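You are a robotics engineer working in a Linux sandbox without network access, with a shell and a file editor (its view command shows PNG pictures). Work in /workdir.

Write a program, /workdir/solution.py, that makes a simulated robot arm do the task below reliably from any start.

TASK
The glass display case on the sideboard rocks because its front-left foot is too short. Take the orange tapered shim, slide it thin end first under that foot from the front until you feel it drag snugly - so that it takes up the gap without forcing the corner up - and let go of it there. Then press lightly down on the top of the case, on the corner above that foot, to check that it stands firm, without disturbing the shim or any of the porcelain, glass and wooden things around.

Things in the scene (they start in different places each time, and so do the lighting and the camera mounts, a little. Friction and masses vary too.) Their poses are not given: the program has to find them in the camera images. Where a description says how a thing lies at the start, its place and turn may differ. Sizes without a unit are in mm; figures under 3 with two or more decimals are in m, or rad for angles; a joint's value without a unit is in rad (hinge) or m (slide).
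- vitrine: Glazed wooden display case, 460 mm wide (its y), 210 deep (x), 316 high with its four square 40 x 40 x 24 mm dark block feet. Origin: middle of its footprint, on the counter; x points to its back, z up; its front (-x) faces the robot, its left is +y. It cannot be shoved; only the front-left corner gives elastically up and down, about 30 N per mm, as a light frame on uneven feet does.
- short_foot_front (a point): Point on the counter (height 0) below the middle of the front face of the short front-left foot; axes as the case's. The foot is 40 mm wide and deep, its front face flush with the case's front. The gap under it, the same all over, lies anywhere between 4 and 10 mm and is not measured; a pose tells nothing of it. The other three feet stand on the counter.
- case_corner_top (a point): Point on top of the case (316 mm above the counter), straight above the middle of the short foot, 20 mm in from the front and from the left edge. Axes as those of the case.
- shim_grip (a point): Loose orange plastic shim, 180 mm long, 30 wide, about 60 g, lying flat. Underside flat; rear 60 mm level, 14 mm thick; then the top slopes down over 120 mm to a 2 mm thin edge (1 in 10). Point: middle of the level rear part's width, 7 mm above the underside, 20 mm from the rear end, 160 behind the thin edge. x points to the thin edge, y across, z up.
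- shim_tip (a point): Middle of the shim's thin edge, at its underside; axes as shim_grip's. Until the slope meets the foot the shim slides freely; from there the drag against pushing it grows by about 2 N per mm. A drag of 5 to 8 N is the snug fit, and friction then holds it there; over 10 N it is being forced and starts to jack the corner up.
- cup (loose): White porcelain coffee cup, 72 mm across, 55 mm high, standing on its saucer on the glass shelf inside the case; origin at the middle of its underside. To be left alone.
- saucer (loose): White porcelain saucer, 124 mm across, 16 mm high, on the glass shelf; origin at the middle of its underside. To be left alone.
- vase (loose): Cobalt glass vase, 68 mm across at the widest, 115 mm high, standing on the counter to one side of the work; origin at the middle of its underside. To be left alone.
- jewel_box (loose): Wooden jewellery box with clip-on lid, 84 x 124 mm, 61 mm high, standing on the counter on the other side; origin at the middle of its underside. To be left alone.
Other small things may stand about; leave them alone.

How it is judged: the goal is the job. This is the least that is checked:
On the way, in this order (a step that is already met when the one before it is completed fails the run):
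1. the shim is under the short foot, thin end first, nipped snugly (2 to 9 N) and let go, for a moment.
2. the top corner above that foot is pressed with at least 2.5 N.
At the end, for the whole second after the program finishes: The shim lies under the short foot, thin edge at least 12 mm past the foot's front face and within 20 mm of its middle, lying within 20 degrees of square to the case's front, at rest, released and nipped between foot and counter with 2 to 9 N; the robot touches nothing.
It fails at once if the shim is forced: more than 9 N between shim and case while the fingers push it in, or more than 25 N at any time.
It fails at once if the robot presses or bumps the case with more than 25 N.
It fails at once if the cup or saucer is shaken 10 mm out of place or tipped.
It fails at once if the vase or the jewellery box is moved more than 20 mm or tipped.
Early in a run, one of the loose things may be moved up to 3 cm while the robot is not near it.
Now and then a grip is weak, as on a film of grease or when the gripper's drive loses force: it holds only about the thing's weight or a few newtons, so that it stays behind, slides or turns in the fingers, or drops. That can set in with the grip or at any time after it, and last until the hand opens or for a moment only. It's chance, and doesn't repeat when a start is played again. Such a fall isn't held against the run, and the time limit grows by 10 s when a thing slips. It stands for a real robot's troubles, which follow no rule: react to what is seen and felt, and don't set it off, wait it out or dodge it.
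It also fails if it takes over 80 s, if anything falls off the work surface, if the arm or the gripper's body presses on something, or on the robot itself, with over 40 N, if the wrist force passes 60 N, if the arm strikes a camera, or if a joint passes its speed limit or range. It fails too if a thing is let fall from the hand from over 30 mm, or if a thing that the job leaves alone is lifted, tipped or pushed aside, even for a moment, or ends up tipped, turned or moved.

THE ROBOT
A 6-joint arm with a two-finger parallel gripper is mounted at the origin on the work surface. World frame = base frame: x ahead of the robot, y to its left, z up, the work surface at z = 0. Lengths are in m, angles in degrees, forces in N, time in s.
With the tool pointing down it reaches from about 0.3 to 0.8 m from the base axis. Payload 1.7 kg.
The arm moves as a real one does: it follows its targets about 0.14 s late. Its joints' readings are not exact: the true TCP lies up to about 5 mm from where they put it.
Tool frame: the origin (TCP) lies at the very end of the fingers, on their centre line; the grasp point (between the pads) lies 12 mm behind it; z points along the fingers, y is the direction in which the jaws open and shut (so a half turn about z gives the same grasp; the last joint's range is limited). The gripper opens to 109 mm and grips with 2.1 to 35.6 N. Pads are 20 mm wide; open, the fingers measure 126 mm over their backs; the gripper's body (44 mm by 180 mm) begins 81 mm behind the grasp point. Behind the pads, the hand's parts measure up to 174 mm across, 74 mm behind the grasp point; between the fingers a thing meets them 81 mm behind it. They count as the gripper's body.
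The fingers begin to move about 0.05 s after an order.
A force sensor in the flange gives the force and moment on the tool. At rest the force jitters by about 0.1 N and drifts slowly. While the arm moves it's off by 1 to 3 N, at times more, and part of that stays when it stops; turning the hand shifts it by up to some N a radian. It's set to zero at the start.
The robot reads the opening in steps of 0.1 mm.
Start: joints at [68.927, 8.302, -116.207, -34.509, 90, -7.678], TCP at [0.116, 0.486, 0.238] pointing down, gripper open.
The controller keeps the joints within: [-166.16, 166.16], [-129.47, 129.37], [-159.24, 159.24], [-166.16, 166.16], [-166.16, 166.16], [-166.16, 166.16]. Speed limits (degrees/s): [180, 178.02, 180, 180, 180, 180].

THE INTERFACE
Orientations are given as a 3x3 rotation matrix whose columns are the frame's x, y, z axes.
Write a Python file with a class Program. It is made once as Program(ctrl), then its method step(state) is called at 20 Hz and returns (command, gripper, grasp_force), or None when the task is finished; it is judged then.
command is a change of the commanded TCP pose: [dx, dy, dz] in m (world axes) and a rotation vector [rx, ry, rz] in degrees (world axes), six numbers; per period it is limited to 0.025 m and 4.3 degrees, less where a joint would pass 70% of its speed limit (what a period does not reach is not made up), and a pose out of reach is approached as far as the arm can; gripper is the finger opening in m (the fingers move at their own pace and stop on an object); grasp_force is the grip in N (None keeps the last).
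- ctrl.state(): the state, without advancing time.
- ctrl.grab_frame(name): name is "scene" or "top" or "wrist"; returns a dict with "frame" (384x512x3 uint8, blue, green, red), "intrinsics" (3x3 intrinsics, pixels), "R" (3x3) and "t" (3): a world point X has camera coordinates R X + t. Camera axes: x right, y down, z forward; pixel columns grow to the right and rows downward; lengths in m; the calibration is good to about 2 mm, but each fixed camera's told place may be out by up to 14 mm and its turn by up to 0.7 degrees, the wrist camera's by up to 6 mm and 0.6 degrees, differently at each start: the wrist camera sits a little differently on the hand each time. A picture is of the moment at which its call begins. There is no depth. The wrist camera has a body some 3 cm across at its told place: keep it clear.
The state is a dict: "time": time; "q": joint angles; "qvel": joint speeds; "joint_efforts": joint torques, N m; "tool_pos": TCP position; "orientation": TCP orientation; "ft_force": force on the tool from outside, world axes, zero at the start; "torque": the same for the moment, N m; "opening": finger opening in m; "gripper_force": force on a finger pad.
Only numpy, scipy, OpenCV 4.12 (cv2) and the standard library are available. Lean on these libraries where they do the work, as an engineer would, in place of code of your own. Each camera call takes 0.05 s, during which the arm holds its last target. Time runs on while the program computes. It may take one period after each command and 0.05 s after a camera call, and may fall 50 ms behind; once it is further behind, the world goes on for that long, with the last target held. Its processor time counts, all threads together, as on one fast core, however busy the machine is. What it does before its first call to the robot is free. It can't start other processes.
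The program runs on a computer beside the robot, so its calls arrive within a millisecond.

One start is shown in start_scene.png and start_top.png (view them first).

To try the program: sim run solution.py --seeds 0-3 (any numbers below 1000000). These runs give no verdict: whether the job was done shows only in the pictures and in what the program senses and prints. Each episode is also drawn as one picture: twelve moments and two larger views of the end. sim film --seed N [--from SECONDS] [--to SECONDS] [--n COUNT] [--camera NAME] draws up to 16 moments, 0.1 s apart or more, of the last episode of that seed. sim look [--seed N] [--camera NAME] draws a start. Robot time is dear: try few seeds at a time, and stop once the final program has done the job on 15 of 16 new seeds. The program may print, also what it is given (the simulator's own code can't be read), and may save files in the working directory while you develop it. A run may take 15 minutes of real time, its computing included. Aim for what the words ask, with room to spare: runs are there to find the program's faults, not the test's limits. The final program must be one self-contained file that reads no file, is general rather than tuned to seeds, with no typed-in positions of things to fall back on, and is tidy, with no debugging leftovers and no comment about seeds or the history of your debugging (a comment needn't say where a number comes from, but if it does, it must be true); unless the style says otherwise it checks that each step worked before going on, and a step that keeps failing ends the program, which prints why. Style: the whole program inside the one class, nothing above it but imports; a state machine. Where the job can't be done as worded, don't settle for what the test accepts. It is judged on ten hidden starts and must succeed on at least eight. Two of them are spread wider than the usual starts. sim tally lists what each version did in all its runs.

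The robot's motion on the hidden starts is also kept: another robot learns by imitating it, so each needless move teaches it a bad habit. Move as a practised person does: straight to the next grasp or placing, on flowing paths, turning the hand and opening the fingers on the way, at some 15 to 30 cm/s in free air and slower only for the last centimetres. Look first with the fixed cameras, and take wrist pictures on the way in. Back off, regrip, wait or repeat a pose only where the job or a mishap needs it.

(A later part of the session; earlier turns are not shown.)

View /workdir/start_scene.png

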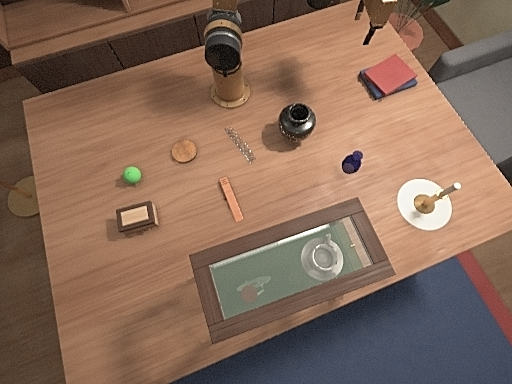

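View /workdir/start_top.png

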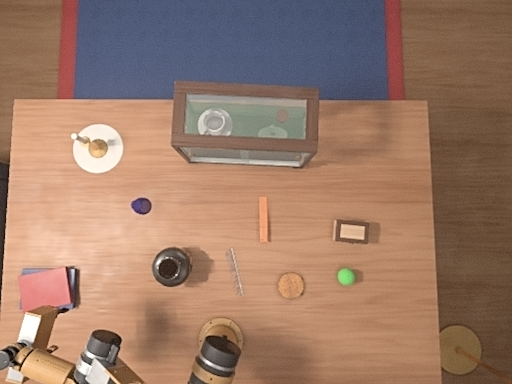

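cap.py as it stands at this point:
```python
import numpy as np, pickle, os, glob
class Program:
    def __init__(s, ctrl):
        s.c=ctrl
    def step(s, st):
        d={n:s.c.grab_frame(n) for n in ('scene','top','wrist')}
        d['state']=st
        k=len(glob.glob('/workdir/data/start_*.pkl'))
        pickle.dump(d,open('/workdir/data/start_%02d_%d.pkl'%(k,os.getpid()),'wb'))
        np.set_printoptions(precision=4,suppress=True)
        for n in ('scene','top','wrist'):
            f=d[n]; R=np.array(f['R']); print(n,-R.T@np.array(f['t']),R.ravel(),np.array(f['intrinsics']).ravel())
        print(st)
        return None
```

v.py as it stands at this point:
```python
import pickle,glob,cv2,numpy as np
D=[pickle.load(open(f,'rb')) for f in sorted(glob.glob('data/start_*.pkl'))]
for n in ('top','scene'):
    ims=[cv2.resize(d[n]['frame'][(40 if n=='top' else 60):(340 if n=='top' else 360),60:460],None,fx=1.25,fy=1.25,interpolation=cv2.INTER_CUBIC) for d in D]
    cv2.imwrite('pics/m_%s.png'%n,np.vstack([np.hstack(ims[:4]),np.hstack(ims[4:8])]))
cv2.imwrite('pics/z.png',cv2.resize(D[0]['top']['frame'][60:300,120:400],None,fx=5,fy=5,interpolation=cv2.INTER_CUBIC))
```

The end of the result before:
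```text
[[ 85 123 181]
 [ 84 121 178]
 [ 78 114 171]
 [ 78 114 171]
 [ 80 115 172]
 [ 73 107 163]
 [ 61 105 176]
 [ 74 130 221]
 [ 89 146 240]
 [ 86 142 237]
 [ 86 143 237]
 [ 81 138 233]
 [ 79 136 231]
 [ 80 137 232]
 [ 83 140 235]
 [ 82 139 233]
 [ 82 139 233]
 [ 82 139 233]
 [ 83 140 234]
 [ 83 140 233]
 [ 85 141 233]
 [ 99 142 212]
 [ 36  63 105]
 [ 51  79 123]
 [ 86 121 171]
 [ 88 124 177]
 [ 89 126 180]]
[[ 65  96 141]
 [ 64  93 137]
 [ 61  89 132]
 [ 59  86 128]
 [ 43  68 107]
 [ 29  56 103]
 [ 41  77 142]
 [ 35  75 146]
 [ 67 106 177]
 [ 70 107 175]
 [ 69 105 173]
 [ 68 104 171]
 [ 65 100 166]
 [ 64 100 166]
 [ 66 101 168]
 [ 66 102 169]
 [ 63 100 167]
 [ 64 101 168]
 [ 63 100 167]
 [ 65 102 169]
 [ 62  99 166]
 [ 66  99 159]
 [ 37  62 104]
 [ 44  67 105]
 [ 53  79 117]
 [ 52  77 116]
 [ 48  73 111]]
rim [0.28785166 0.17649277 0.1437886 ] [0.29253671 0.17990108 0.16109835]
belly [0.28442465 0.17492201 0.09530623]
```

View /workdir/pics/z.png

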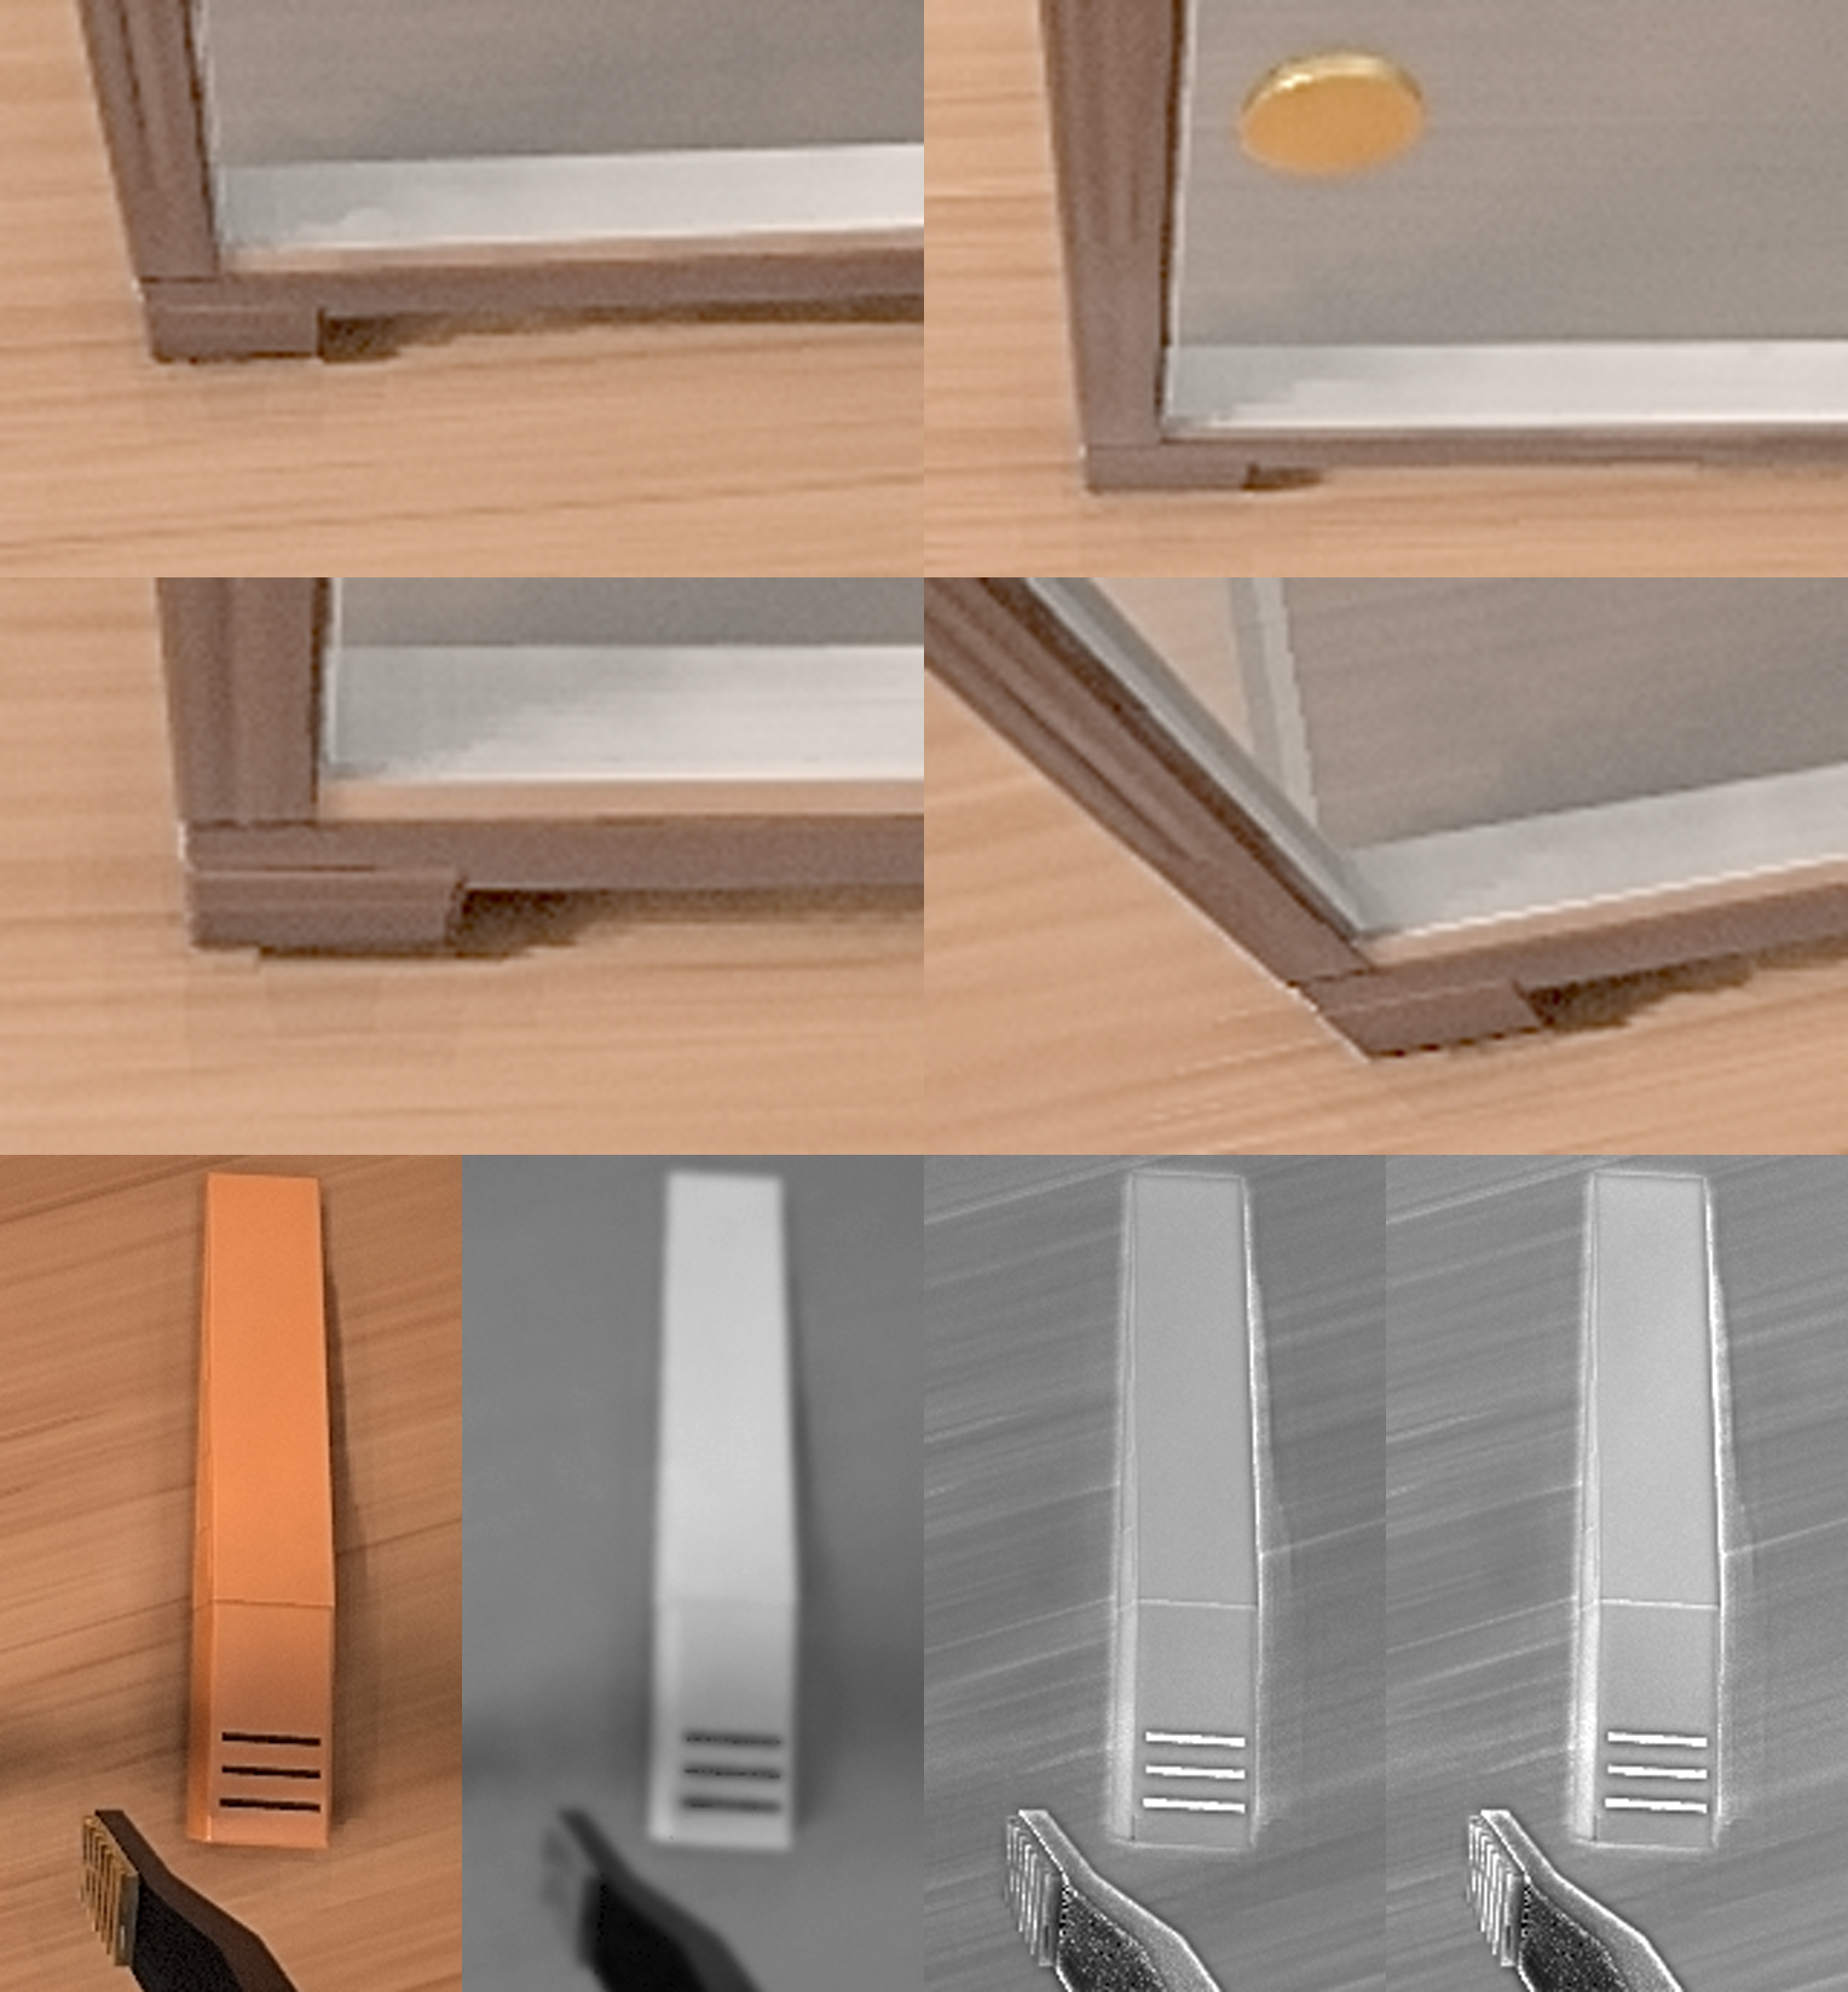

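```bash
cd /workdir; cat > fit.py <<'E'
import pickle,glob,cv2,numpy as np,time
from scipy.optimize import least_squares
log,fr=pickle.load(open(sorted(glob.glob('data/ex_*.pkl'))[0],'rb'))
W=fr[2:]
# hand-picked points (zoomed montage -> pixels)
k=1920/1848/6
def px(x,y,ox,oy,cx,cy): return np.array([ox+(x-cx)*k-0.5,oy+(y-cy)*k-0.5])
obs={'base_tl':[(4,px(135,281,200,0,0,0)),(15,px(1084,447,220,30,924,0)),(14,px(188,824,210,0,0,577)),(5,px(1295,986,40,0,924,577))],
'post_in':[(4,px(218,276,200,0,0,0)),(15,px(1162,443,220,30,924,0)),(14,px(316,822,210,0,0,577)),(5,px(1375,968,40,0,924,577))],
'foot_tr':[(4,px(322,312,200,0,0,0)),(15,px(1250,464,220,30,924,0)),(14,px(464,878,210,0,0,577)),(5,px(1518,988,40,0,924,577))],
'foot_bl':[(4,px(153,360,200,0,0,0)),(15,px(1088,490,220,30,924,0)),(14,px(194,946,210,0,0,577)),(5,px(1370,1056,40,0,924,577))]}
for n,o in obs.items():
    A=np.zeros((3,3));b=np.zeros(3)
    for i,uv in o:
        f=W[i];R=np.array(f['R']);c=-R.T@f['t'];d=R.T@np.linalg.solve(f['intrinsics'],[*uv,1]);d/=np.linalg.norm(d)
        M=np.eye(3)-np.outer(d,d);A+=M;b+=M@c
    print(n,np.linalg.solve(A,b).round(4))
# ribs
f=W[9];R=np.array(f['R']);c=-R.T@f['t']
im=f['frame'];col=im[190:270,300:304,2].mean(1);print(np.c_[np.arange(190,270),col].astype(int).tolist())
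for v in range(170,266,2):
    d=R.T@np.linalg.solve(f['intrinsics'],[302,v,1]);print(v,(c+d*(0.014-c[2])/d[2]).round(4),end='; ')
E
python3 fit.py
```

```text
base_tl [0.6606 0.0562 0.0428]
post_in [0.6592 0.0393 0.0456]
foot_tr [0.659  0.0185 0.03  ]
foot_bl [0.6603 0.0564 0.012 ]
[[190, 216], [191, 213], [192, 210], [193, 205], [194, 195], [195, 195], [196, 188], [197, 184], [198, 183], [199, 178], [200, 174], [201, 170], [202, 168], [203, 167], [204, 166], [205, 166], [206, 167], [207, 166], [208, 166], [209, 169], [210, 171], [211, 172], [212, 175], [213, 176], [214, 179], [215, 183], [216, 186], [217, 188], [218, 192], [219, 192], [220, 195], [221, 202], [222, 113], [223, 68], [224, 58], [225, 204], [226, 216], [227, 216], [228, 220], [229, 223], [230, 225], [231, 225], [232, 227], [233, 205], [234, 98], [235, 70], [236, 165], [237, 224], [238, 226], [239, 227], [240, 226], [241, 228], [242, 227], [243, 226], [244, 229], [245, 102], [246, 77], [247, 67], [248, 213], [249, 223], [250, 223], [251, 225], [252, 226], [253, 226], [254, 227], [255, 227], [256, 228], [257, 230], [258, 233], [259, 225], [260, 214], [261, 163], [262, 151], [263, 152], [264, 149], [265, 150], [266, 161], [267, 164], [268, 162], [269, 169]]
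170 [ 0.5081 -0.2349  0.014 ]; 172 [ 0.5067 -0.2344  0.014 ]; 174 [ 0.5054 -0.2338  0.014 ]; 176 [ 0.5041 -0.2333  0.014 ]; 178 [ 0.5027 -0.2328  0.014 ]; 180 [ 0.5014 -0.2323  0.014 ]; 182 [ 0.5001 -0.2317  0.014 ]; 184 [ 0.4987 -0.2312  0.014 ]; 186 [ 0.4974 -0.2307  0.014 ]; 188 [ 0.4961 -0.2301  0.014 ]; 190 [ 0.4947 -0.2296  0.014 ]; 192 [ 0.4934 -0.2291  0.014 ]; 194 [ 0.4921 -0.2286  0.014 ]; 196 [ 0.4907 -0.228   0.014 ]; 198 [ 0.4894 -0.2275  0.014 ]; 200 [ 0.4881 -0.227   0.014 ]; 202 [ 0.4868 -0.2265  0.014 ]; 204 [ 0.4854 -0.2259  0.014 ]; 206 [ 0.4841 -0.2254  0.014 ]; 208 [ 0.4828 -0.2249  0.014 ]; 210 [ 0.4815 -0.2244  0.014 ]; 212 [ 0.4802 -0.2239  0.014 ]; 214 [ 0.4789 -0.2233  0.014 ]; 216 [ 0.4775 -0.2228  0.014 ]; 218 [ 0.4762 -0.2223  0.014 ]; 220 [ 0.4749 -0.2218  0.014 ]; 222 [ 0.4736 -0.2213  0.014 ]; 224 [ 0.4723 -0.2207  0.014 ]; 226 [ 0.471  -0.2202  0.014 ]; 228 [ 0.4697 -0.2197  0.014 ]; 230 [ 0.4684 -0.2192  0.014 ]; 232 [ 0.467  -0.2187  0.014 ]; 234 [ 0.4657 -0.2181  0.014 ]; 236 [ 0.4644 -0.2176  0.014 ]; 238 [ 0.4631 -0.2171  0.014 ]; 240 [ 0.4618 -0.2166  0.014 ]; 242 [ 0.4605 -0.2161  0.014 ]; 244 [ 0.4592 -0.2156  0.014 ]; 246 [ 0.4579 -0.2151  0.014 ]; 248 [ 0.4566 -0.2145  0.014 ]; 250 [ 0.4553 -0.214   0.014 ]; 252 [ 0.454  -0.2135  0.014 ]; 254 [ 0.4527 -0.213   0.014 ]; 256 [ 0.4514 -0.2125  0.014 ]; 258 [ 0.4501 -0.212   0.014 ]; 260 [ 0.4489 -0.2115  0.014 ]; 262 [ 0.4476 -0.211   0.014 ]; 264 [ 0.4463 -0.2104  0.014 ];
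```

```bash
cd /workdir; cat > solution.py <<'E'
import cv2
import numpy as np
from scipy.interpolate import BSpline
from scipy.spatial.transform import Rotation


class Program:
    """Wedges the shim under the display case's short foot, then presses on that corner.

    A state machine: self.state is the method that runs each period.
    Units are m, rad, N and s. A flat pose is (x, y, yaw); the case's is that of the middle
    of the short foot's front face, the shim's that of the middle of its thin edge.
    A hand pose is (x, y, z, yaw, lean), where lean points the fingers forward.
    """

    PERIOD = 0.05

    # Case, in the frame of the short foot's front face.
    CASE_TOP = 0.316
    CASE_MIDDLE = (0.105, -0.21, 0.0)
    CASE_LEFT, CASE_RIGHT = 0.02, -0.44
    CASE_SIZE, WINDOW_SIZE = (0.21, 0.46), (0.13, 0.38)
    RAIL_TOP, POST_DEPTH = 0.038, 0.018
    CORNER = (0.02, 0.0, 0.0)

    # Shim, in the frame of its thin edge.
    SHIM_SIZE = (0.18, 0.03)
    SHIM_PROFILE = ((0, 0), (0, 0.002), (-0.12, 0.014), (-0.18, 0.014), (-0.18, 0))
    SHIM_RIBS = (-0.154, -0.162, -0.170)

    # A grip far back and a slight lean keep the wrist camera off the case.
    GRIP_AT = 0.167
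    LEAN = np.radians(7)
    OPEN, GRIP_FORCE = 0.06, 25.0
    TRAVEL_HEIGHT, LIFT = 0.24, 0.010
    STANDOFF = 0.018
    MAX_DEPTH = 0.092

    SPEED, ACCEL = 0.28, 0.7
    TOUCH_SPEED, SLIDE_SPEED = 0.010, 0.008
    REST_FORCE, SNUG_DRAG, PRESS_FORCE = 2.0, 5.0, 6.0
    MAX_TRIES = 4

    def __init__(self, ctrl):
        self.ctrl = ctrl
        self.now = None
        self.state, self.ticks = self.survey, 0
        self.target = self.sent = self.sent_rotation = None
        self.opening = self.OPEN
        self.forces = []
        self.dt = self.PERIOD
        self.last_picture = -np.inf
        self.tries = 0

    def step(self, state):
        if self.now is None:
            self.sent = np.array(state["tool_pos"])
            self.sent_rotation = np.array(state["orientation"])
            self.target = self.hand_pose(state)
        else:
            self.dt = np.clip(state["time"] - self.now["time"], self.PERIOD, 1.5 * self.PERIOD)
        self.now = state
        self.hand = self.hand_pose(state)
        self.forces.append(np.array(state["ft_force"]))
        self.ticks += 1
        self.state()
        if self.state is None:
            return None
        rotation = self.hand_rotation(*self.target[3:])
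        turn = Rotation.from_matrix(rotation @ self.sent_rotation.T).as_rotvec(degrees=True)
        command = np.r_[self.target[:3] - self.sent, turn]
        self.sent, self.sent_rotation = self.target[:3].copy(), rotation
        return command, self.opening, self.GRIP_FORCE

    def enter(self, state):
        self.state, self.ticks = state, 0

    def stop(self, message):
        print(message)
        self.state = None

    # ------------------------------------------------------------------ states

    def survey(self):
        """Find the case, the shim and the tall clutter with the fixed cameras."""
        top, scene = self.ctrl.grab_frame("top"), self.ctrl.grab_frame("scene")
        cases = [c for c in map(self.find_case, (top, scene)) if c is not None]
        self.shim = None
        if cases:
            self.case = np.mean(cases, axis=0)
            before_case = self.compose(self.case, (-0.15, -0.21, 0))
            self.shim = self.find_shim(top, before_case, 0.4, np.radians(90))
        if self.shim is None:
            if self.ticks >= self.MAX_TRIES:
                self.stop("Stopped: the fixed cameras do not show the case and the shim.")
            return
        self.clutter = self.find_clutter(top)
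        self.case_views, self.shim_views = [], 0
        self.set_route(self.approach_route(), end_speed=self.TOUCH_SPEED)
        self.enter(self.approach)

    def approach(self):
        """Sweep past the foot and down round the shim's thick end, looking on the way."""
        if self.follow_route():
            self.enter(self.feel_counter)
        elif self.hand[2] > 0.05 and self.picture_due(0.25):
            self.look_on_the_way()
            self.route_goal[1:] = self.approach_route()

    def feel_counter(self):
        """Lower the open fingers until they touch the counter, which gives its true height."""
        if self.lower_until(2.0):
            self.counter = self.hand[2]
            self.target[2] = self.counter + self.lag_z + 0.0015
            self.opening = 0.0
            self.enter(self.grip)
        elif self.hand[2] < -0.01:
            self.stop("no counter")

    def grip(self):
        if self.ticks < 4 or abs(self.now["opening"] - self.was_open) > 0.0002:
            self.was_open = self.now["opening"]
            return
        self.rest_height = self.hand[2]
        self.held = self.relative(self.flat(self.hand), self.shim)
        self.held = self.see_held_shim(0.012)
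        self.skew = self.choose_skew()
        self.set_route(self.carry_route(), end_speed=self.TOUCH_SPEED)
        self.enter(self.carry)

    def carry(self):
        if self.follow_route():
            self.enter(self.set_down)
        elif self.picture_due(0.3):
            self.see_held_shim(0.012)

    def set_down(self):
        if self.lower_until(self.REST_FORCE):
            self.target[2] = self.hand[2] + self.lag_z
            self.enter(self.slide)

    def slide(self):
        force = self.forces[-1] - self.zero
        ahead = np.array([np.cos(self.hand[3]), np.sin(self.hand[3])])
        drag = -force[:2] @ ahead
        self.target[2] += 1e-5 * np.clip(force[2] - self.REST_FORCE, -5, 10)
        self.target[:2] += ahead * self.PERIOD * (0.002 if drag > 2.5 else self.SLIDE_SPEED) * (self.ticks > 10)
        if drag > 5.0 or self.depth() > self.MAX_DEPTH:
            self.enter(self.hold)
        elif self.picture_due(1.0) and drag < 2:
            self.see_held_shim(0.012)

    def hold(self):
        if self.ticks > 20:
            self.see_held_shim(0.012)
            self.opening = self.OPEN
            self.enter(self.release)

    def release(self):
        if self.ticks > 10:
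            self.see_held_shim(0.012)
            corner = self.compose(self.case, self.CORNER)
            up = np.r_[self.target[:2], self.CASE_TOP + 0.06, self.target[3:]]
            self.set_route([up - [0, 0, 0.2, 0, 0], up,
                            [*corner[:2], self.CASE_TOP + 0.06, corner[2], 0],
                            [*corner[:2], self.CASE_TOP + self.counter + 0.008, corner[2], 0]],
                           end_speed=self.TOUCH_SPEED)
            self.enter(self.rise)

    def rise(self):
        if self.hand[2] > 0.06:
            self.opening = 0.0
        if self.follow_route():
            self.enter(self.press)
        elif self.picture_due(0.3):
            self.take_picture()

    def press(self):
        if self.lower_until(3.0):
            self.target[2] = self.hand[2] + self.lag_z - 0.0003
            self.enter(self.leave)

    def leave(self):
        if self.ticks > 15:
            self.target[2] += 0.002
        if self.ticks > 25:
            self.stop("done")

    # ------------------------------------------------------------------ plans

    def approach_route(self):
        grasp = self.compose(self.shim, (-self.GRIP_AT, 0, 0))
        back, side, _ = self.relative(self.case, grasp)
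        view = self.compose(self.case, (-0.18, 0.10, 0))
        above = self.compose(self.case, (max(back, -0.19), side, 0))
        return np.array([[*view[:2], self.TRAVEL_HEIGHT, view[2], 1.5 * self.LEAN],
                         [*above[:2], self.TRAVEL_HEIGHT - 0.03, grasp[2], 1.5 * self.LEAN],
                         [*grasp[:2], 0.07, grasp[2], self.LEAN],
                         [*grasp[:2], 0.008, grasp[2], self.LEAN]])

    def carry_route(self):
        start = self.relative(self.case, self.compose(self.flat(self.hand), self.held))
        clear = np.r_[min(start[0], -self.STANDOFF), start[1:]]
        entry = self.compose((0, 0, self.skew), (-self.STANDOFF, 0, 0))
        legs = ((clear, self.LIFT), (0.85 * clear + 0.15 * entry, self.LIFT),
                (entry, self.LIFT), (entry, 0.004))
        route = []
        for tip, lift in legs:
            x, y, yaw = self.hand_for(self.compose(self.case, tip))
            route.append([x, y, self.rest_height + lift, yaw, self.LEAN])
        return np.array(route)

    def hand_for(self, tip):
        """Flat pose of the hand that puts the held shim's thin edge at tip."""
        return self.compose(tip, self.relative(self.held, (0, 0, 0)))

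    def choose_skew(self):
        """Smallest angle off square at which the hand's body has room beside the clutter."""
        skews = np.radians([0, 3, -3, 6, -6, 9, -9, 12, -12])
        room = []
        for skew in skews:
            tip = self.compose(self.case, self.compose((0, 0, skew), (-self.STANDOFF, 0, 0)))
            body = self.compose(self.hand_for(tip), (-0.013, 0, 0))
            offset = (self.clutter - body[:2]) @ self.turn(body[2])
            outside = np.maximum(np.abs(offset) - (0.025, 0.09), 0)
            room.append(np.linalg.norm(outside, axis=1).min(initial=0.025))
        return skews[np.argmax(room)]

    def depth(self):
        """How far the held shim's thin edge is past the foot's front face."""
        return self.relative(self.case, self.compose(self.flat(self.hand), self.held))[0]

    # ------------------------------------------------------------------ motion

    def set_route(self, points, end_speed=0.0):
        """Start along a spline from the present target, with points as its control points."""
        self.route = np.vstack([self.target, points])
        self.route_goal = self.route.copy()
        degree = min(2, len(points))
        inner = np.linspace(0, 1, len(self.route) - degree + 1)
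        knots = np.r_[[0] * degree, inner, [1] * degree]
        self.basis = BSpline.design_matrix(np.linspace(0, 1, 241), knots, degree).toarray()
        self.progress, self.speed, self.end_speed = 0.0, 0.0, end_speed

    def follow_route(self):
        """Advance one period, easing in changes to the control points. True at the end."""
        self.route += 0.3 * (self.route_goal - self.route)
        path = self.basis @ self.route
        chords = np.diff(path, axis=0) * (1, 1, 1, 0.15, 0.15)
        lengths = np.linalg.norm(chords, axis=1) + 1e-9
        bends = np.linalg.norm(np.diff(chords / lengths[:, None], axis=0), axis=1) / lengths[1:]
        limit = np.r_[np.inf, self.ACCEL / (bends + 1e-6), self.end_speed ** 2]
        along, index = np.r_[0, np.cumsum(lengths)], np.arange(len(path))
        here = np.interp(self.progress, index, along)
        ahead = along >= here
        braking = self.ACCEL * np.maximum(along[ahead] - here - self.speed * self.dt, 0)
        allowed = max(np.sqrt(np.min(limit[ahead] + 1.5 * braking)), 0.015)
        self.speed = min(self.SPEED, self.speed + self.ACCEL * self.dt, allowed)
        self.progress = np.interp(here + self.speed * self.dt, along, index)
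        self.target = np.array([np.interp(self.progress, index, column) for column in path.T])
        return self.progress == index[-1]

    def lower_until(self, threshold):
        """Lower the hand slowly for one period. True once it is pushed up by threshold."""
        if self.ticks <= 6:
            self.zero = np.median(self.forces[-3:], axis=0)
            self.lag_z = self.target[2] - self.hand[2] + 0.14 * self.TOUCH_SPEED
        elif self.forces[-1][2] - self.zero[2] > threshold:
            return True
        self.target[2] -= self.TOUCH_SPEED * self.PERIOD
        return False

    # ------------------------------------------------------------------ wrist camera

    def picture_due(self, interval):
        return self.now["time"] - self.last_picture >= interval

    def take_picture(self):
        self.last_picture = self.now["time"]
        return self.ctrl.grab_frame("wrist")

    def wrist_view(self):
        """The wrist camera's calibration at the hand's present pose, without taking a picture."""
        return None

    def look_on_the_way(self):
        if np.linalg.norm(self.hand[:2] - self.case[:2]) > 0.33 and not self.case_views:
            return
        view = self.take_picture()
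        if len(self.case_views) < 3:
            case = self.fit_case(view)
            if case is not None:
                self.case_views.append(case)
                self.case = np.mean(self.case_views, axis=0)
        ends = self.project(view, self.shim, np.array([[-0.03, 0, 0], [-0.18, 0, 0.014]]))
        if self.in_picture(ends, 20).all():
            rough = self.find_shim(view, self.compose(self.shim, (-0.09, 0, 0)), 0.17, np.radians(20))
            shim = None if rough is None else self.fit_shim(view, rough, 0.0, 0.008)
            if shim is not None:
                self.shim = shim
                self.shim_views += 1

    def see_held_shim(self, reach):
        """The shim's pose relative to the hand, or None if it is not near where it was."""
        view = self.take_picture()
        hand = self.flat(self.hand)
        shim = self.fit_shim(view, self.compose(hand, self.held),
                             self.hand[2] - self.rest_height, reach)
        return None if shim is None else self.relative(hand, shim)

    def fit_case(self, view):
        """Fit the case's pose to its left front post and the top of its front rail."""
        eye = self.relative(self.case, np.r_[(-np.transpose(view["R"]) @ view["t"])[:2], 0])
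        depth = self.POST_DEPTH if eye[1] > self.CASE_LEFT else 0.0
        post = self.edge((depth, self.CASE_LEFT, 0.02), (depth, self.CASE_LEFT, 0.2), 30, (0, 1, 0))
        rail = self.edge((0, 0, self.RAIL_TOP), (0, self.CASE_RIGHT + 0.02, self.RAIL_TOP), 40, (0, 0, 1))
        if not self.in_picture(self.project(view, self.case, post[0][:10]), 20).all():
            return None
        brightness = np.log(cv2.cvtColor(view["frame"], cv2.COLOR_BGR2GRAY).astype(np.float32) + 10)
        pose, support = self.fit_edges(view, brightness / 0.2, self.case, (post, rail), 0.036, (0, -0.1))
        return pose if min(support) > 0.3 else None

    def fit_shim(self, view, pose, height, reach):
        """Fit the shim's pose to its outline, with its underside at height."""
        half = self.SHIM_SIZE[1] / 2
        corners = np.array([(x, y, z + height) for x, z in self.SHIM_PROFILE for y in (-half, half)])
        pixels = self.project(view, pose, corners)
        hull = cv2.convexHull(pixels.astype(np.float32), returnPoints=False).ravel()
        edges = [self.edge(corners[a], corners[b], 12, corners.mean(axis=0) - (corners[a] + corners[b]) / 2)
                 for a, b in zip(hull, np.roll(hull, 1))
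                 if np.linalg.norm(corners[a, :2] - corners[b, :2]) > half]
        pose, support = self.fit_edges(view, self.orangeness(view) / 6, pose, edges, reach, (-0.12, 0))
        return pose if np.nanmean(support) > 0.4 else None

    def fit_edges(self, view, image, pose, edges, reach, pivot):
        """Move a model until the image rises most steeply across its edges.

        Returns the pose and, for each edge, the mean rise from 0 to 1 (nan if out of sight).
        """
        points, tangents, uphill = (np.vstack(part) for part in zip(*edges))
        owner = np.concatenate([np.full(len(e[0]), i) for i, e in enumerate(edges)])
        pixels = self.project(view, pose, points)
        seen = self.in_picture(pixels, 4)
        if seen.sum() < 10:
            return pose, np.zeros(len(edges))
        points, tangents, uphill, owner, pixels = (a[seen] for a in (points, tangents, uphill, owner, pixels))
        normals = (self.project(view, pose, points + 1e-3 * tangents) - pixels)[:, ::-1] * (1, -1)
        normals *= np.sign(np.sum(normals * (self.project(view, pose, points + 1e-3 * uphill) - pixels), axis=1))[:, None]
        normals /= np.linalg.norm(normals, axis=1, keepdims=True)
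        points = points - (*pivot, 0)
        pose = self.compose(pose, (*pivot, 0))
        counts = np.bincount(owner, minlength=len(edges))
        for blur, span, pitch in ((1.6, reach, 0.002), (1.0, 0.002, 0.0004)):
            smooth = cv2.GaussianBlur(image, (0, 0), blur)
            slope = cv2.merge(np.gradient(smooth)[::-1])
            shifts = np.arange(-span, span + pitch / 2, pitch)
            turns = np.arange(-4, 5) * pitch * 6
            moves = np.stack(np.meshgrid(shifts, shifts, turns), axis=-1).reshape(-1, 3)
            pixels = self.project(view, pose, points)
            jacobian = np.array([self.project(view, self.compose(pose, d), points) - pixels
                                 for d in 1e-4 * np.eye(3)]) / 1e-4
            where = (moves.astype(np.float32) @ jacobian.reshape(3, -1).astype(np.float32)).reshape(len(moves), -1, 2)
            where += pixels.astype(np.float32)
            sampled = cv2.remap(slope, where, None, cv2.INTER_LINEAR)
            rise = sampled[..., 0] * normals[:, 0].astype(np.float32) + sampled[..., 1] * normals[:, 1].astype(np.float32)
            rise = np.tanh(rise * blur)
            best = np.argmax(rise @ (1 / counts[owner]).astype(np.float32))
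            pose = self.compose(pose, moves[best])
        support = np.bincount(owner, rise[best], len(edges)) / np.where(counts > 0, counts, np.nan)
        return self.compose(pose, (-pivot[0], -pivot[1], 0)), support

    @staticmethod
    def edge(start, end, count, uphill):
        """Points along a model edge, each with its tangent and the side where the image is higher."""
        start, end = np.array(start, float), np.array(end, float)
        points = start + np.outer((np.arange(count) + 0.5) / count, end - start)
        return points, np.tile(end - start, (count, 1)), np.tile(uphill, (count, 1))

    # ------------------------------------------------------------------ searches in plan view

    def find_case(self, view):
        """The case's top is a grey-green window in a wooden frame."""
        middle = np.array([0.65, 0.0, 0.0])
        pose, score = self.find_rectangle(view, self.not_wood(view), middle, 0.5, 0.006, self.CASE_TOP,
                                          self.WINDOW_SIZE, self.CASE_SIZE, np.radians(np.arange(-30, 31, 3)))
        return self.compose(pose, -np.array(self.CASE_MIDDLE)) if score > 0.5 else None

    def find_shim(self, view, around, radius, swing):
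        """The shim is an orange bar; its thin end is the one that lies the way around points."""
        length, width = self.SHIM_SIZE
        pose, score = self.find_rectangle(view, np.clip(self.orangeness(view), 30, 100), around, radius, 0.004, 0.01,
                                          self.SHIM_SIZE, (length + 0.024, width + 0.03),
                                          np.arange(-swing, swing + 1e-6, np.radians(4)))
        return self.compose(pose, (length / 2, 0, 0)) if score > 10 else None

    def find_clutter(self, view):
        """Points covered by bulky things in front of the case, taken at the height of the hand's body."""
        around, radius, cell = self.compose(self.case, (-0.32, 0, 0)), 0.2, 0.004
        mask = self.plan_view(view, self.not_wood(view), around, radius, cell, 0.095) > 0.5
        disc = cv2.getStructuringElement(cv2.MORPH_ELLIPSE, (11, 11))
        rows, columns = np.nonzero(cv2.morphologyEx(mask.astype(np.uint8), cv2.MORPH_OPEN, disc))
        return (np.c_[columns, rows] * cell - radius) @ self.turn(around[2]).T + around[:2]

    def find_rectangle(self, view, image, around, radius, cell, height, inner, outer, turns):
        """Pose of the inner rectangle that stands out most from its border, and by how much."""
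        plan = self.plan_view(view, image, around, radius, cell, height)
        half = int(np.hypot(*outer) / 2 / cell) + 1
        grid = np.stack(np.meshgrid(*[np.arange(-half, half + 1) * cell] * 2), axis=-1)
        best, pose = -np.inf, None
        for turn in turns:
            offset = np.abs(grid @ self.turn(turn))
            core, whole = (np.clip((np.array(size) / 2 - offset) / cell + 0.5, 0, 1).prod(axis=-1)
                           for size in (inner, outer))
            kernel = core / core.sum() - (whole - core) / (whole - core).sum()
            response = cv2.matchTemplate(plan, kernel.astype(np.float32), cv2.TM_CCORR)
            _, score, _, place = cv2.minMaxLoc(response)
            if score > best:
                best, pose = score, np.r_[(np.array(place) + half) * cell - radius, turn]
        return self.compose(around, pose), best

    def plan_view(self, view, image, around, radius, cell, height):
        """Resample image onto a level square at height, centred on and turned with around."""
        size = int(2 * radius / cell) + 1
        square = np.float32([(0, 0), (size, 0), (size, size), (0, size)])
        pixels = self.project(view, around, np.c_[square * cell - radius, np.full(4, height)])
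        warp = cv2.getPerspectiveTransform(square, pixels.astype(np.float32))
        return cv2.warpPerspective(image, warp, (size, size), flags=cv2.INTER_LINEAR | cv2.WARP_INVERSE_MAP,
                                   borderMode=cv2.BORDER_REPLICATE)

    @staticmethod
    def orangeness(view):
        frame = view["frame"].astype(np.float32)
        return frame[..., 2] - frame[..., 1]

    @staticmethod
    def not_wood(view):
        """From 0 on reddish-brown wood to 1 on grey, green, blue or black."""
        frame = np.log(view["frame"].astype(np.float32) + 8)
        return np.clip((0.22 - (frame[..., 2] - frame[..., 1])) / 0.14, 0, 1)

    # ------------------------------------------------------------------ geometry

    def project(self, view, pose, points):
        """Pixels of 3D points that are given in the frame of a flat pose."""
        world = np.c_[points[:, :2] @ self.turn(pose[2]).T + pose[:2], points[:, 2]]
        image = (world @ np.transpose(view["R"]) + view["t"]) @ np.transpose(view["intrinsics"])
        return image[:, :2] / image[:, 2:]

    @staticmethod
    def in_picture(pixels, margin):
        """Which pixels lie in the part of a wrist picture above the gripper's body."""
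        return np.all((pixels > margin) & (pixels < np.array([512, 320]) - margin), axis=1)

    @staticmethod
    def turn(yaw):
        return np.array([[np.cos(yaw), -np.sin(yaw)], [np.sin(yaw), np.cos(yaw)]])

    def compose(self, frame, pose):
        """World pose of a flat pose that is given in frame."""
        return np.r_[frame[:2] + self.turn(frame[2]) @ pose[:2], frame[2] + pose[2]]

    def relative(self, frame, pose):
        """A flat world pose as seen from frame."""
        return np.r_[np.subtract(pose[:2], frame[:2]) @ self.turn(frame[2]), pose[2] - frame[2]]

    @staticmethod
    def flat(hand):
        return hand[[0, 1, 3]]

    @staticmethod
    def hand_pose(state):
        x, y, z = np.array(state["orientation"])[:, 0]
        return np.r_[state["tool_pos"], np.arctan2(y, x), np.arcsin(z)]

    @staticmethod
    def hand_rotation(yaw, lean):
        return Rotation.from_euler("ZYX", [yaw, -lean, np.pi]).as_matrix()
E
cat > devtail.py <<'E'

import pickle, os, time
Base=Program
class Ctl:
    def __init__(s,c,o): s.c=c;s.o=o
    def state(s): return s.c.state()
    def grab_frame(s,n):
        f=s.c.grab_frame(n); s.o.frames.append(dict(f,name=n,time=s.o.now['time'],state=s.o.state.__name__,hand=s.o.hand.copy(),fits=[])); return f
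class Program(Base):
    def __init__(s,c):
        s.frames=[];s.log=[];s.prev=None
        Base.__init__(s,Ctl(c,s))
    def fit_edges(s,view,image,pose,edges,*a):
        p,sup=Base.fit_edges(s,view,image,pose,edges,*a)
        s.frames[-1]['fits'].append(dict(prior=np.array(pose),pose=p,sup=sup,pts=np.vstack([e[0] for e in edges]),rel=s.relative(s.flat(s.hand),p)))
        return p,sup
    def step(s,st):
        t=time.process_time();name=s.state.__name__
        r=Base.step(s,st)
        s.log.append(dict(st,state=name,target=s.target.copy(),hand=s.hand.copy(),cpu=time.process_time()-t,zero=getattr(s,'zero',np.zeros(3)),depth=s.depth() if getattr(s,'held',None) is not None else np.nan,
            extra={k:getattr(s,k,None) for k in('case','shim','held','skew','drag','free_drag')}))
        if r is None:
            tag='%d'%(1000*abs(s.frames[0]['t'][0])*1000%1e6)
            fn='/workdir/data/run_%d_%s.pkl'%(len(os.listdir('/workdir/data')),tag)
            pickle.dump((s.log,s.frames),open(fn,'wb'));print(fn)
            seq=[];[seq.append('%s@%.1f'%(l['state'],l['time'])) for i,l in enumerate(s.log) if i==0 or l['state']!=s.log[i-1]['state']]
            print(' '.join(seq))
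        return r
E
cat > off.py <<'E'
import pickle,glob,cv2,numpy as np,time
cv2.setNumThreads(1)
from solution import Program
np.set_printoptions(precision=4,suppress=True,linewidth=200)
P=Program(None)
for fn in sorted(glob.glob('data/start_*.pkl')):
    d=pickle.load(open(fn,'rb'));t=time.process_time()
    cs=[P.find_case(d[n]) for n in('top','scene')];P.case=np.mean(cs,0)
    sh=P.find_shim(d['top'],P.compose(P.case,(-.15,-.21,0)),0.4,np.pi/2);P.clutter=P.find_clutter(d['top'])
    P.held=np.array([.167,0,0])
    print(cs,sh,len(P.clutter),P.clutter.mean(0),np.degrees(P.choose_skew()),time.process_time()-t)
log,fr=pickle.load(open(sorted(glob.glob('data/ex_*.pkl'))[0],'rb'))
c0=np.mean([P.find_case(f) for f in fr[:2]],0);P.case=c0;s0=P.find_shim(fr[0],P.compose(P.case,(-.15,-.21,0)),0.4,np.pi/2)
o=P.fit_edges
def fe(*a):
    r=o(*a);print('   sup',r[1]);return r
P.fit_edges=fe
for i,f in enumerate(fr[2:]):
    t=time.process_time();c=P.fit_case(f);t1=time.process_time()
    r=P.find_shim(f,P.compose(s0,(-.09,0,0)),0.17,np.radians(20));t2=time.process_time()
    s=None if r is None else P.fit_shim(f,r,0,0.008)
    print(i,c,r,s,'%.3f %.3f %.3f'%(t1-t,t2-t1,time.process_time()-t2))
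E
OMP_NUM_THREADS=1 python3 off.py
```

```text
[array([ 0.6915,  0.0498, -0.1047]), array([ 0.6795,  0.0558, -0.1047])] [ 0.6383 -0.1033  0.1396] 410 [0.302  0.1623] 0.0 0.08315862499999999
[array([ 0.6315,  0.1518, -0.1047]), array([ 0.6495,  0.1278, -0.1047])] [ 0.6123 -0.0514 -0.1396] 136 [0.2964 0.1558] 0.0 0.08066184200000004
[array([ 0.6741,  0.0392, -0.0524]), array([ 0.6621,  0.0332, -0.0524])] [ 0.6244 -0.2557 -0.3665] 458 [0.2984 0.1631] 0.0 0.08103358199999999
[array([0.6042, 0.0402, 0.0524]), array([0.6042, 0.0522, 0.0524])] [ 0.6182 -0.0703  0.0175] 490 [0.2933 0.1514] 0.0 0.08204427299999995
[array([0.5696, 0.0099, 0.1047]), array([0.5714, 0.003 , 0.1571])] [ 0.5835 -0.1845 -0.3927] 293 [0.289  0.1493] 0.0 0.081190773
[array([0.6402, 0.1062, 0.0524]), array([0.6356, 0.0999, 0.1047])] [ 0.5817 -0.0675 -0.096 ] 449 [0.2831 0.1636] 0.0 0.08145166299999995
[array([ 0.6381,  0.0692, -0.0524]), array([ 0.6561,  0.0752, -0.0524])] [ 0.5703 -0.0101  0.2618] 0 [nan nan] 0.0 0.08234209299999995
[array([0.6014, 0.057 , 0.1571]), array([0.6014, 0.063 , 0.1571])] [ 0.6233 -0.0528  0.192 ] 469 [0.2897 0.156 ] 0.0 0.08194058299999996
0 None None None 0.000 0.007 0.000
   sup [0. 0. 0. 0. 0.]
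1 None [ 0.6583 -0.3253 -0.7156] None 0.000 0.007 0.001
2 None None None 0.000 0.007 0.000
   sup [0.6837 0.8831 0.8271 0.7228 0.7328]
3 None [ 0.6164 -0.2481 -0.2967] [ 0.617  -0.2529 -0.3135] 0.000 0.007 0.005
   sup [0.7529 0.714 ]
   sup [0.7533 0.8673 0.8195 0.7272 0.7945]
4 [ 0.6643  0.0376 -0.0332] [ 0.6164 -0.2481 -0.2967] [ 0.6161 -0.2541 -0.3255] 0.017 0.007 0.005
   sup [0.8367 0.7595]
   sup [0.7636 0.8882 0.8537 0.7194 0.8038]
5 [ 0.6631  0.04   -0.0284] [ 0.6181 -0.2659 -0.2967] [ 0.6183 -0.2707 -0.3279] 0.015 0.007 0.004
   sup [0.8749 0.7418 0.7956 0.7397 0.8942]
6 None [ 0.6181 -0.2659 -0.2967] [ 0.6184 -0.2703 -0.3279] 0.000 0.007 0.004
   sup [0.8847 0.769  0.7924 0.74   0.8985]
7 None [ 0.6181 -0.2659 -0.2967] [ 0.6183 -0.2705 -0.3303] 0.000 0.007 0.004
   sup [0.8251 0.7889 0.7691 0.7638 0.9052]
8 None [ 0.6181 -0.2659 -0.2967] [ 0.6182 -0.2708 -0.3327] 0.000 0.007 0.004
   sup [0.8106 0.7891 0.7704 0.7645 0.9082]
9 None [ 0.6181 -0.2659 -0.2967] [ 0.6182 -0.2708 -0.3327] 0.000 0.007 0.004
   sup [0.7385 0.7017 0.7783 0.7904 0.8939]
10 None [ 0.6181 -0.2659 -0.2967] [ 0.6186 -0.2712 -0.3279] 0.000 0.007 0.004
11 None None None 0.000 0.007 0.000
12 None None None 0.000 0.007 0.000
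13 None None None 0.000 0.007 0.000
14 None None None 0.000 0.007 0.000
   sup [0.7286 0.8126]
   sup [0.7783 0.8349 0.8414 0.779  0.774 ]
15 [ 0.665   0.0368 -0.0284] [ 0.6181 -0.2659 -0.2967] [ 0.6189 -0.2712 -0.3303] 0.013 0.008 0.005
   sup [0.6309 0.8592]
   sup [0.7769 0.8556 0.8188 0.7105 0.8107]
16 [ 0.6644  0.0372 -0.0308] [ 0.6181 -0.2659 -0.2967] [ 0.6186 -0.2709 -0.3327] 0.016 0.007 0.004
   sup [0.429  0.8006]
   sup [0.7743 0.8616 0.8152 0.711  0.8077]
17 [ 0.6637  0.0364 -0.0284] [ 0.6181 -0.2659 -0.2967] [ 0.619  -0.2708 -0.3303] 0.014 0.007 0.004
   sup [0.3469 0.3414]
   sup [0.3146 0.7584 0.8316 0.439  0.054 ]
18 [ 0.6782  0.0453 -0.0236] [ 0.6069 -0.2616 -0.2967] [ 0.6143 -0.2713 -0.3423] 0.014 0.007 0.004
   sup [0.4731 0.3621]
   sup [0.11   0.7327 0.8871 0.3609 0.4374]
19 [ 0.678   0.0224 -0.026 ] [ 0.6109 -0.2741 -0.3665] [ 0.6123 -0.2803 -0.4001] 0.014 0.007 0.004
/workdir/off.py:11: RuntimeWarning: Mean of empty slice.
  print(cs,sh,len(P.clutter),P.clutter.mean(0),np.degrees(P.choose_skew()),time.process_time()-t)
numpy/_core/_methods.py:136: RuntimeWarning: invalid value encountered in divide
  ret = um.true_divide(
```

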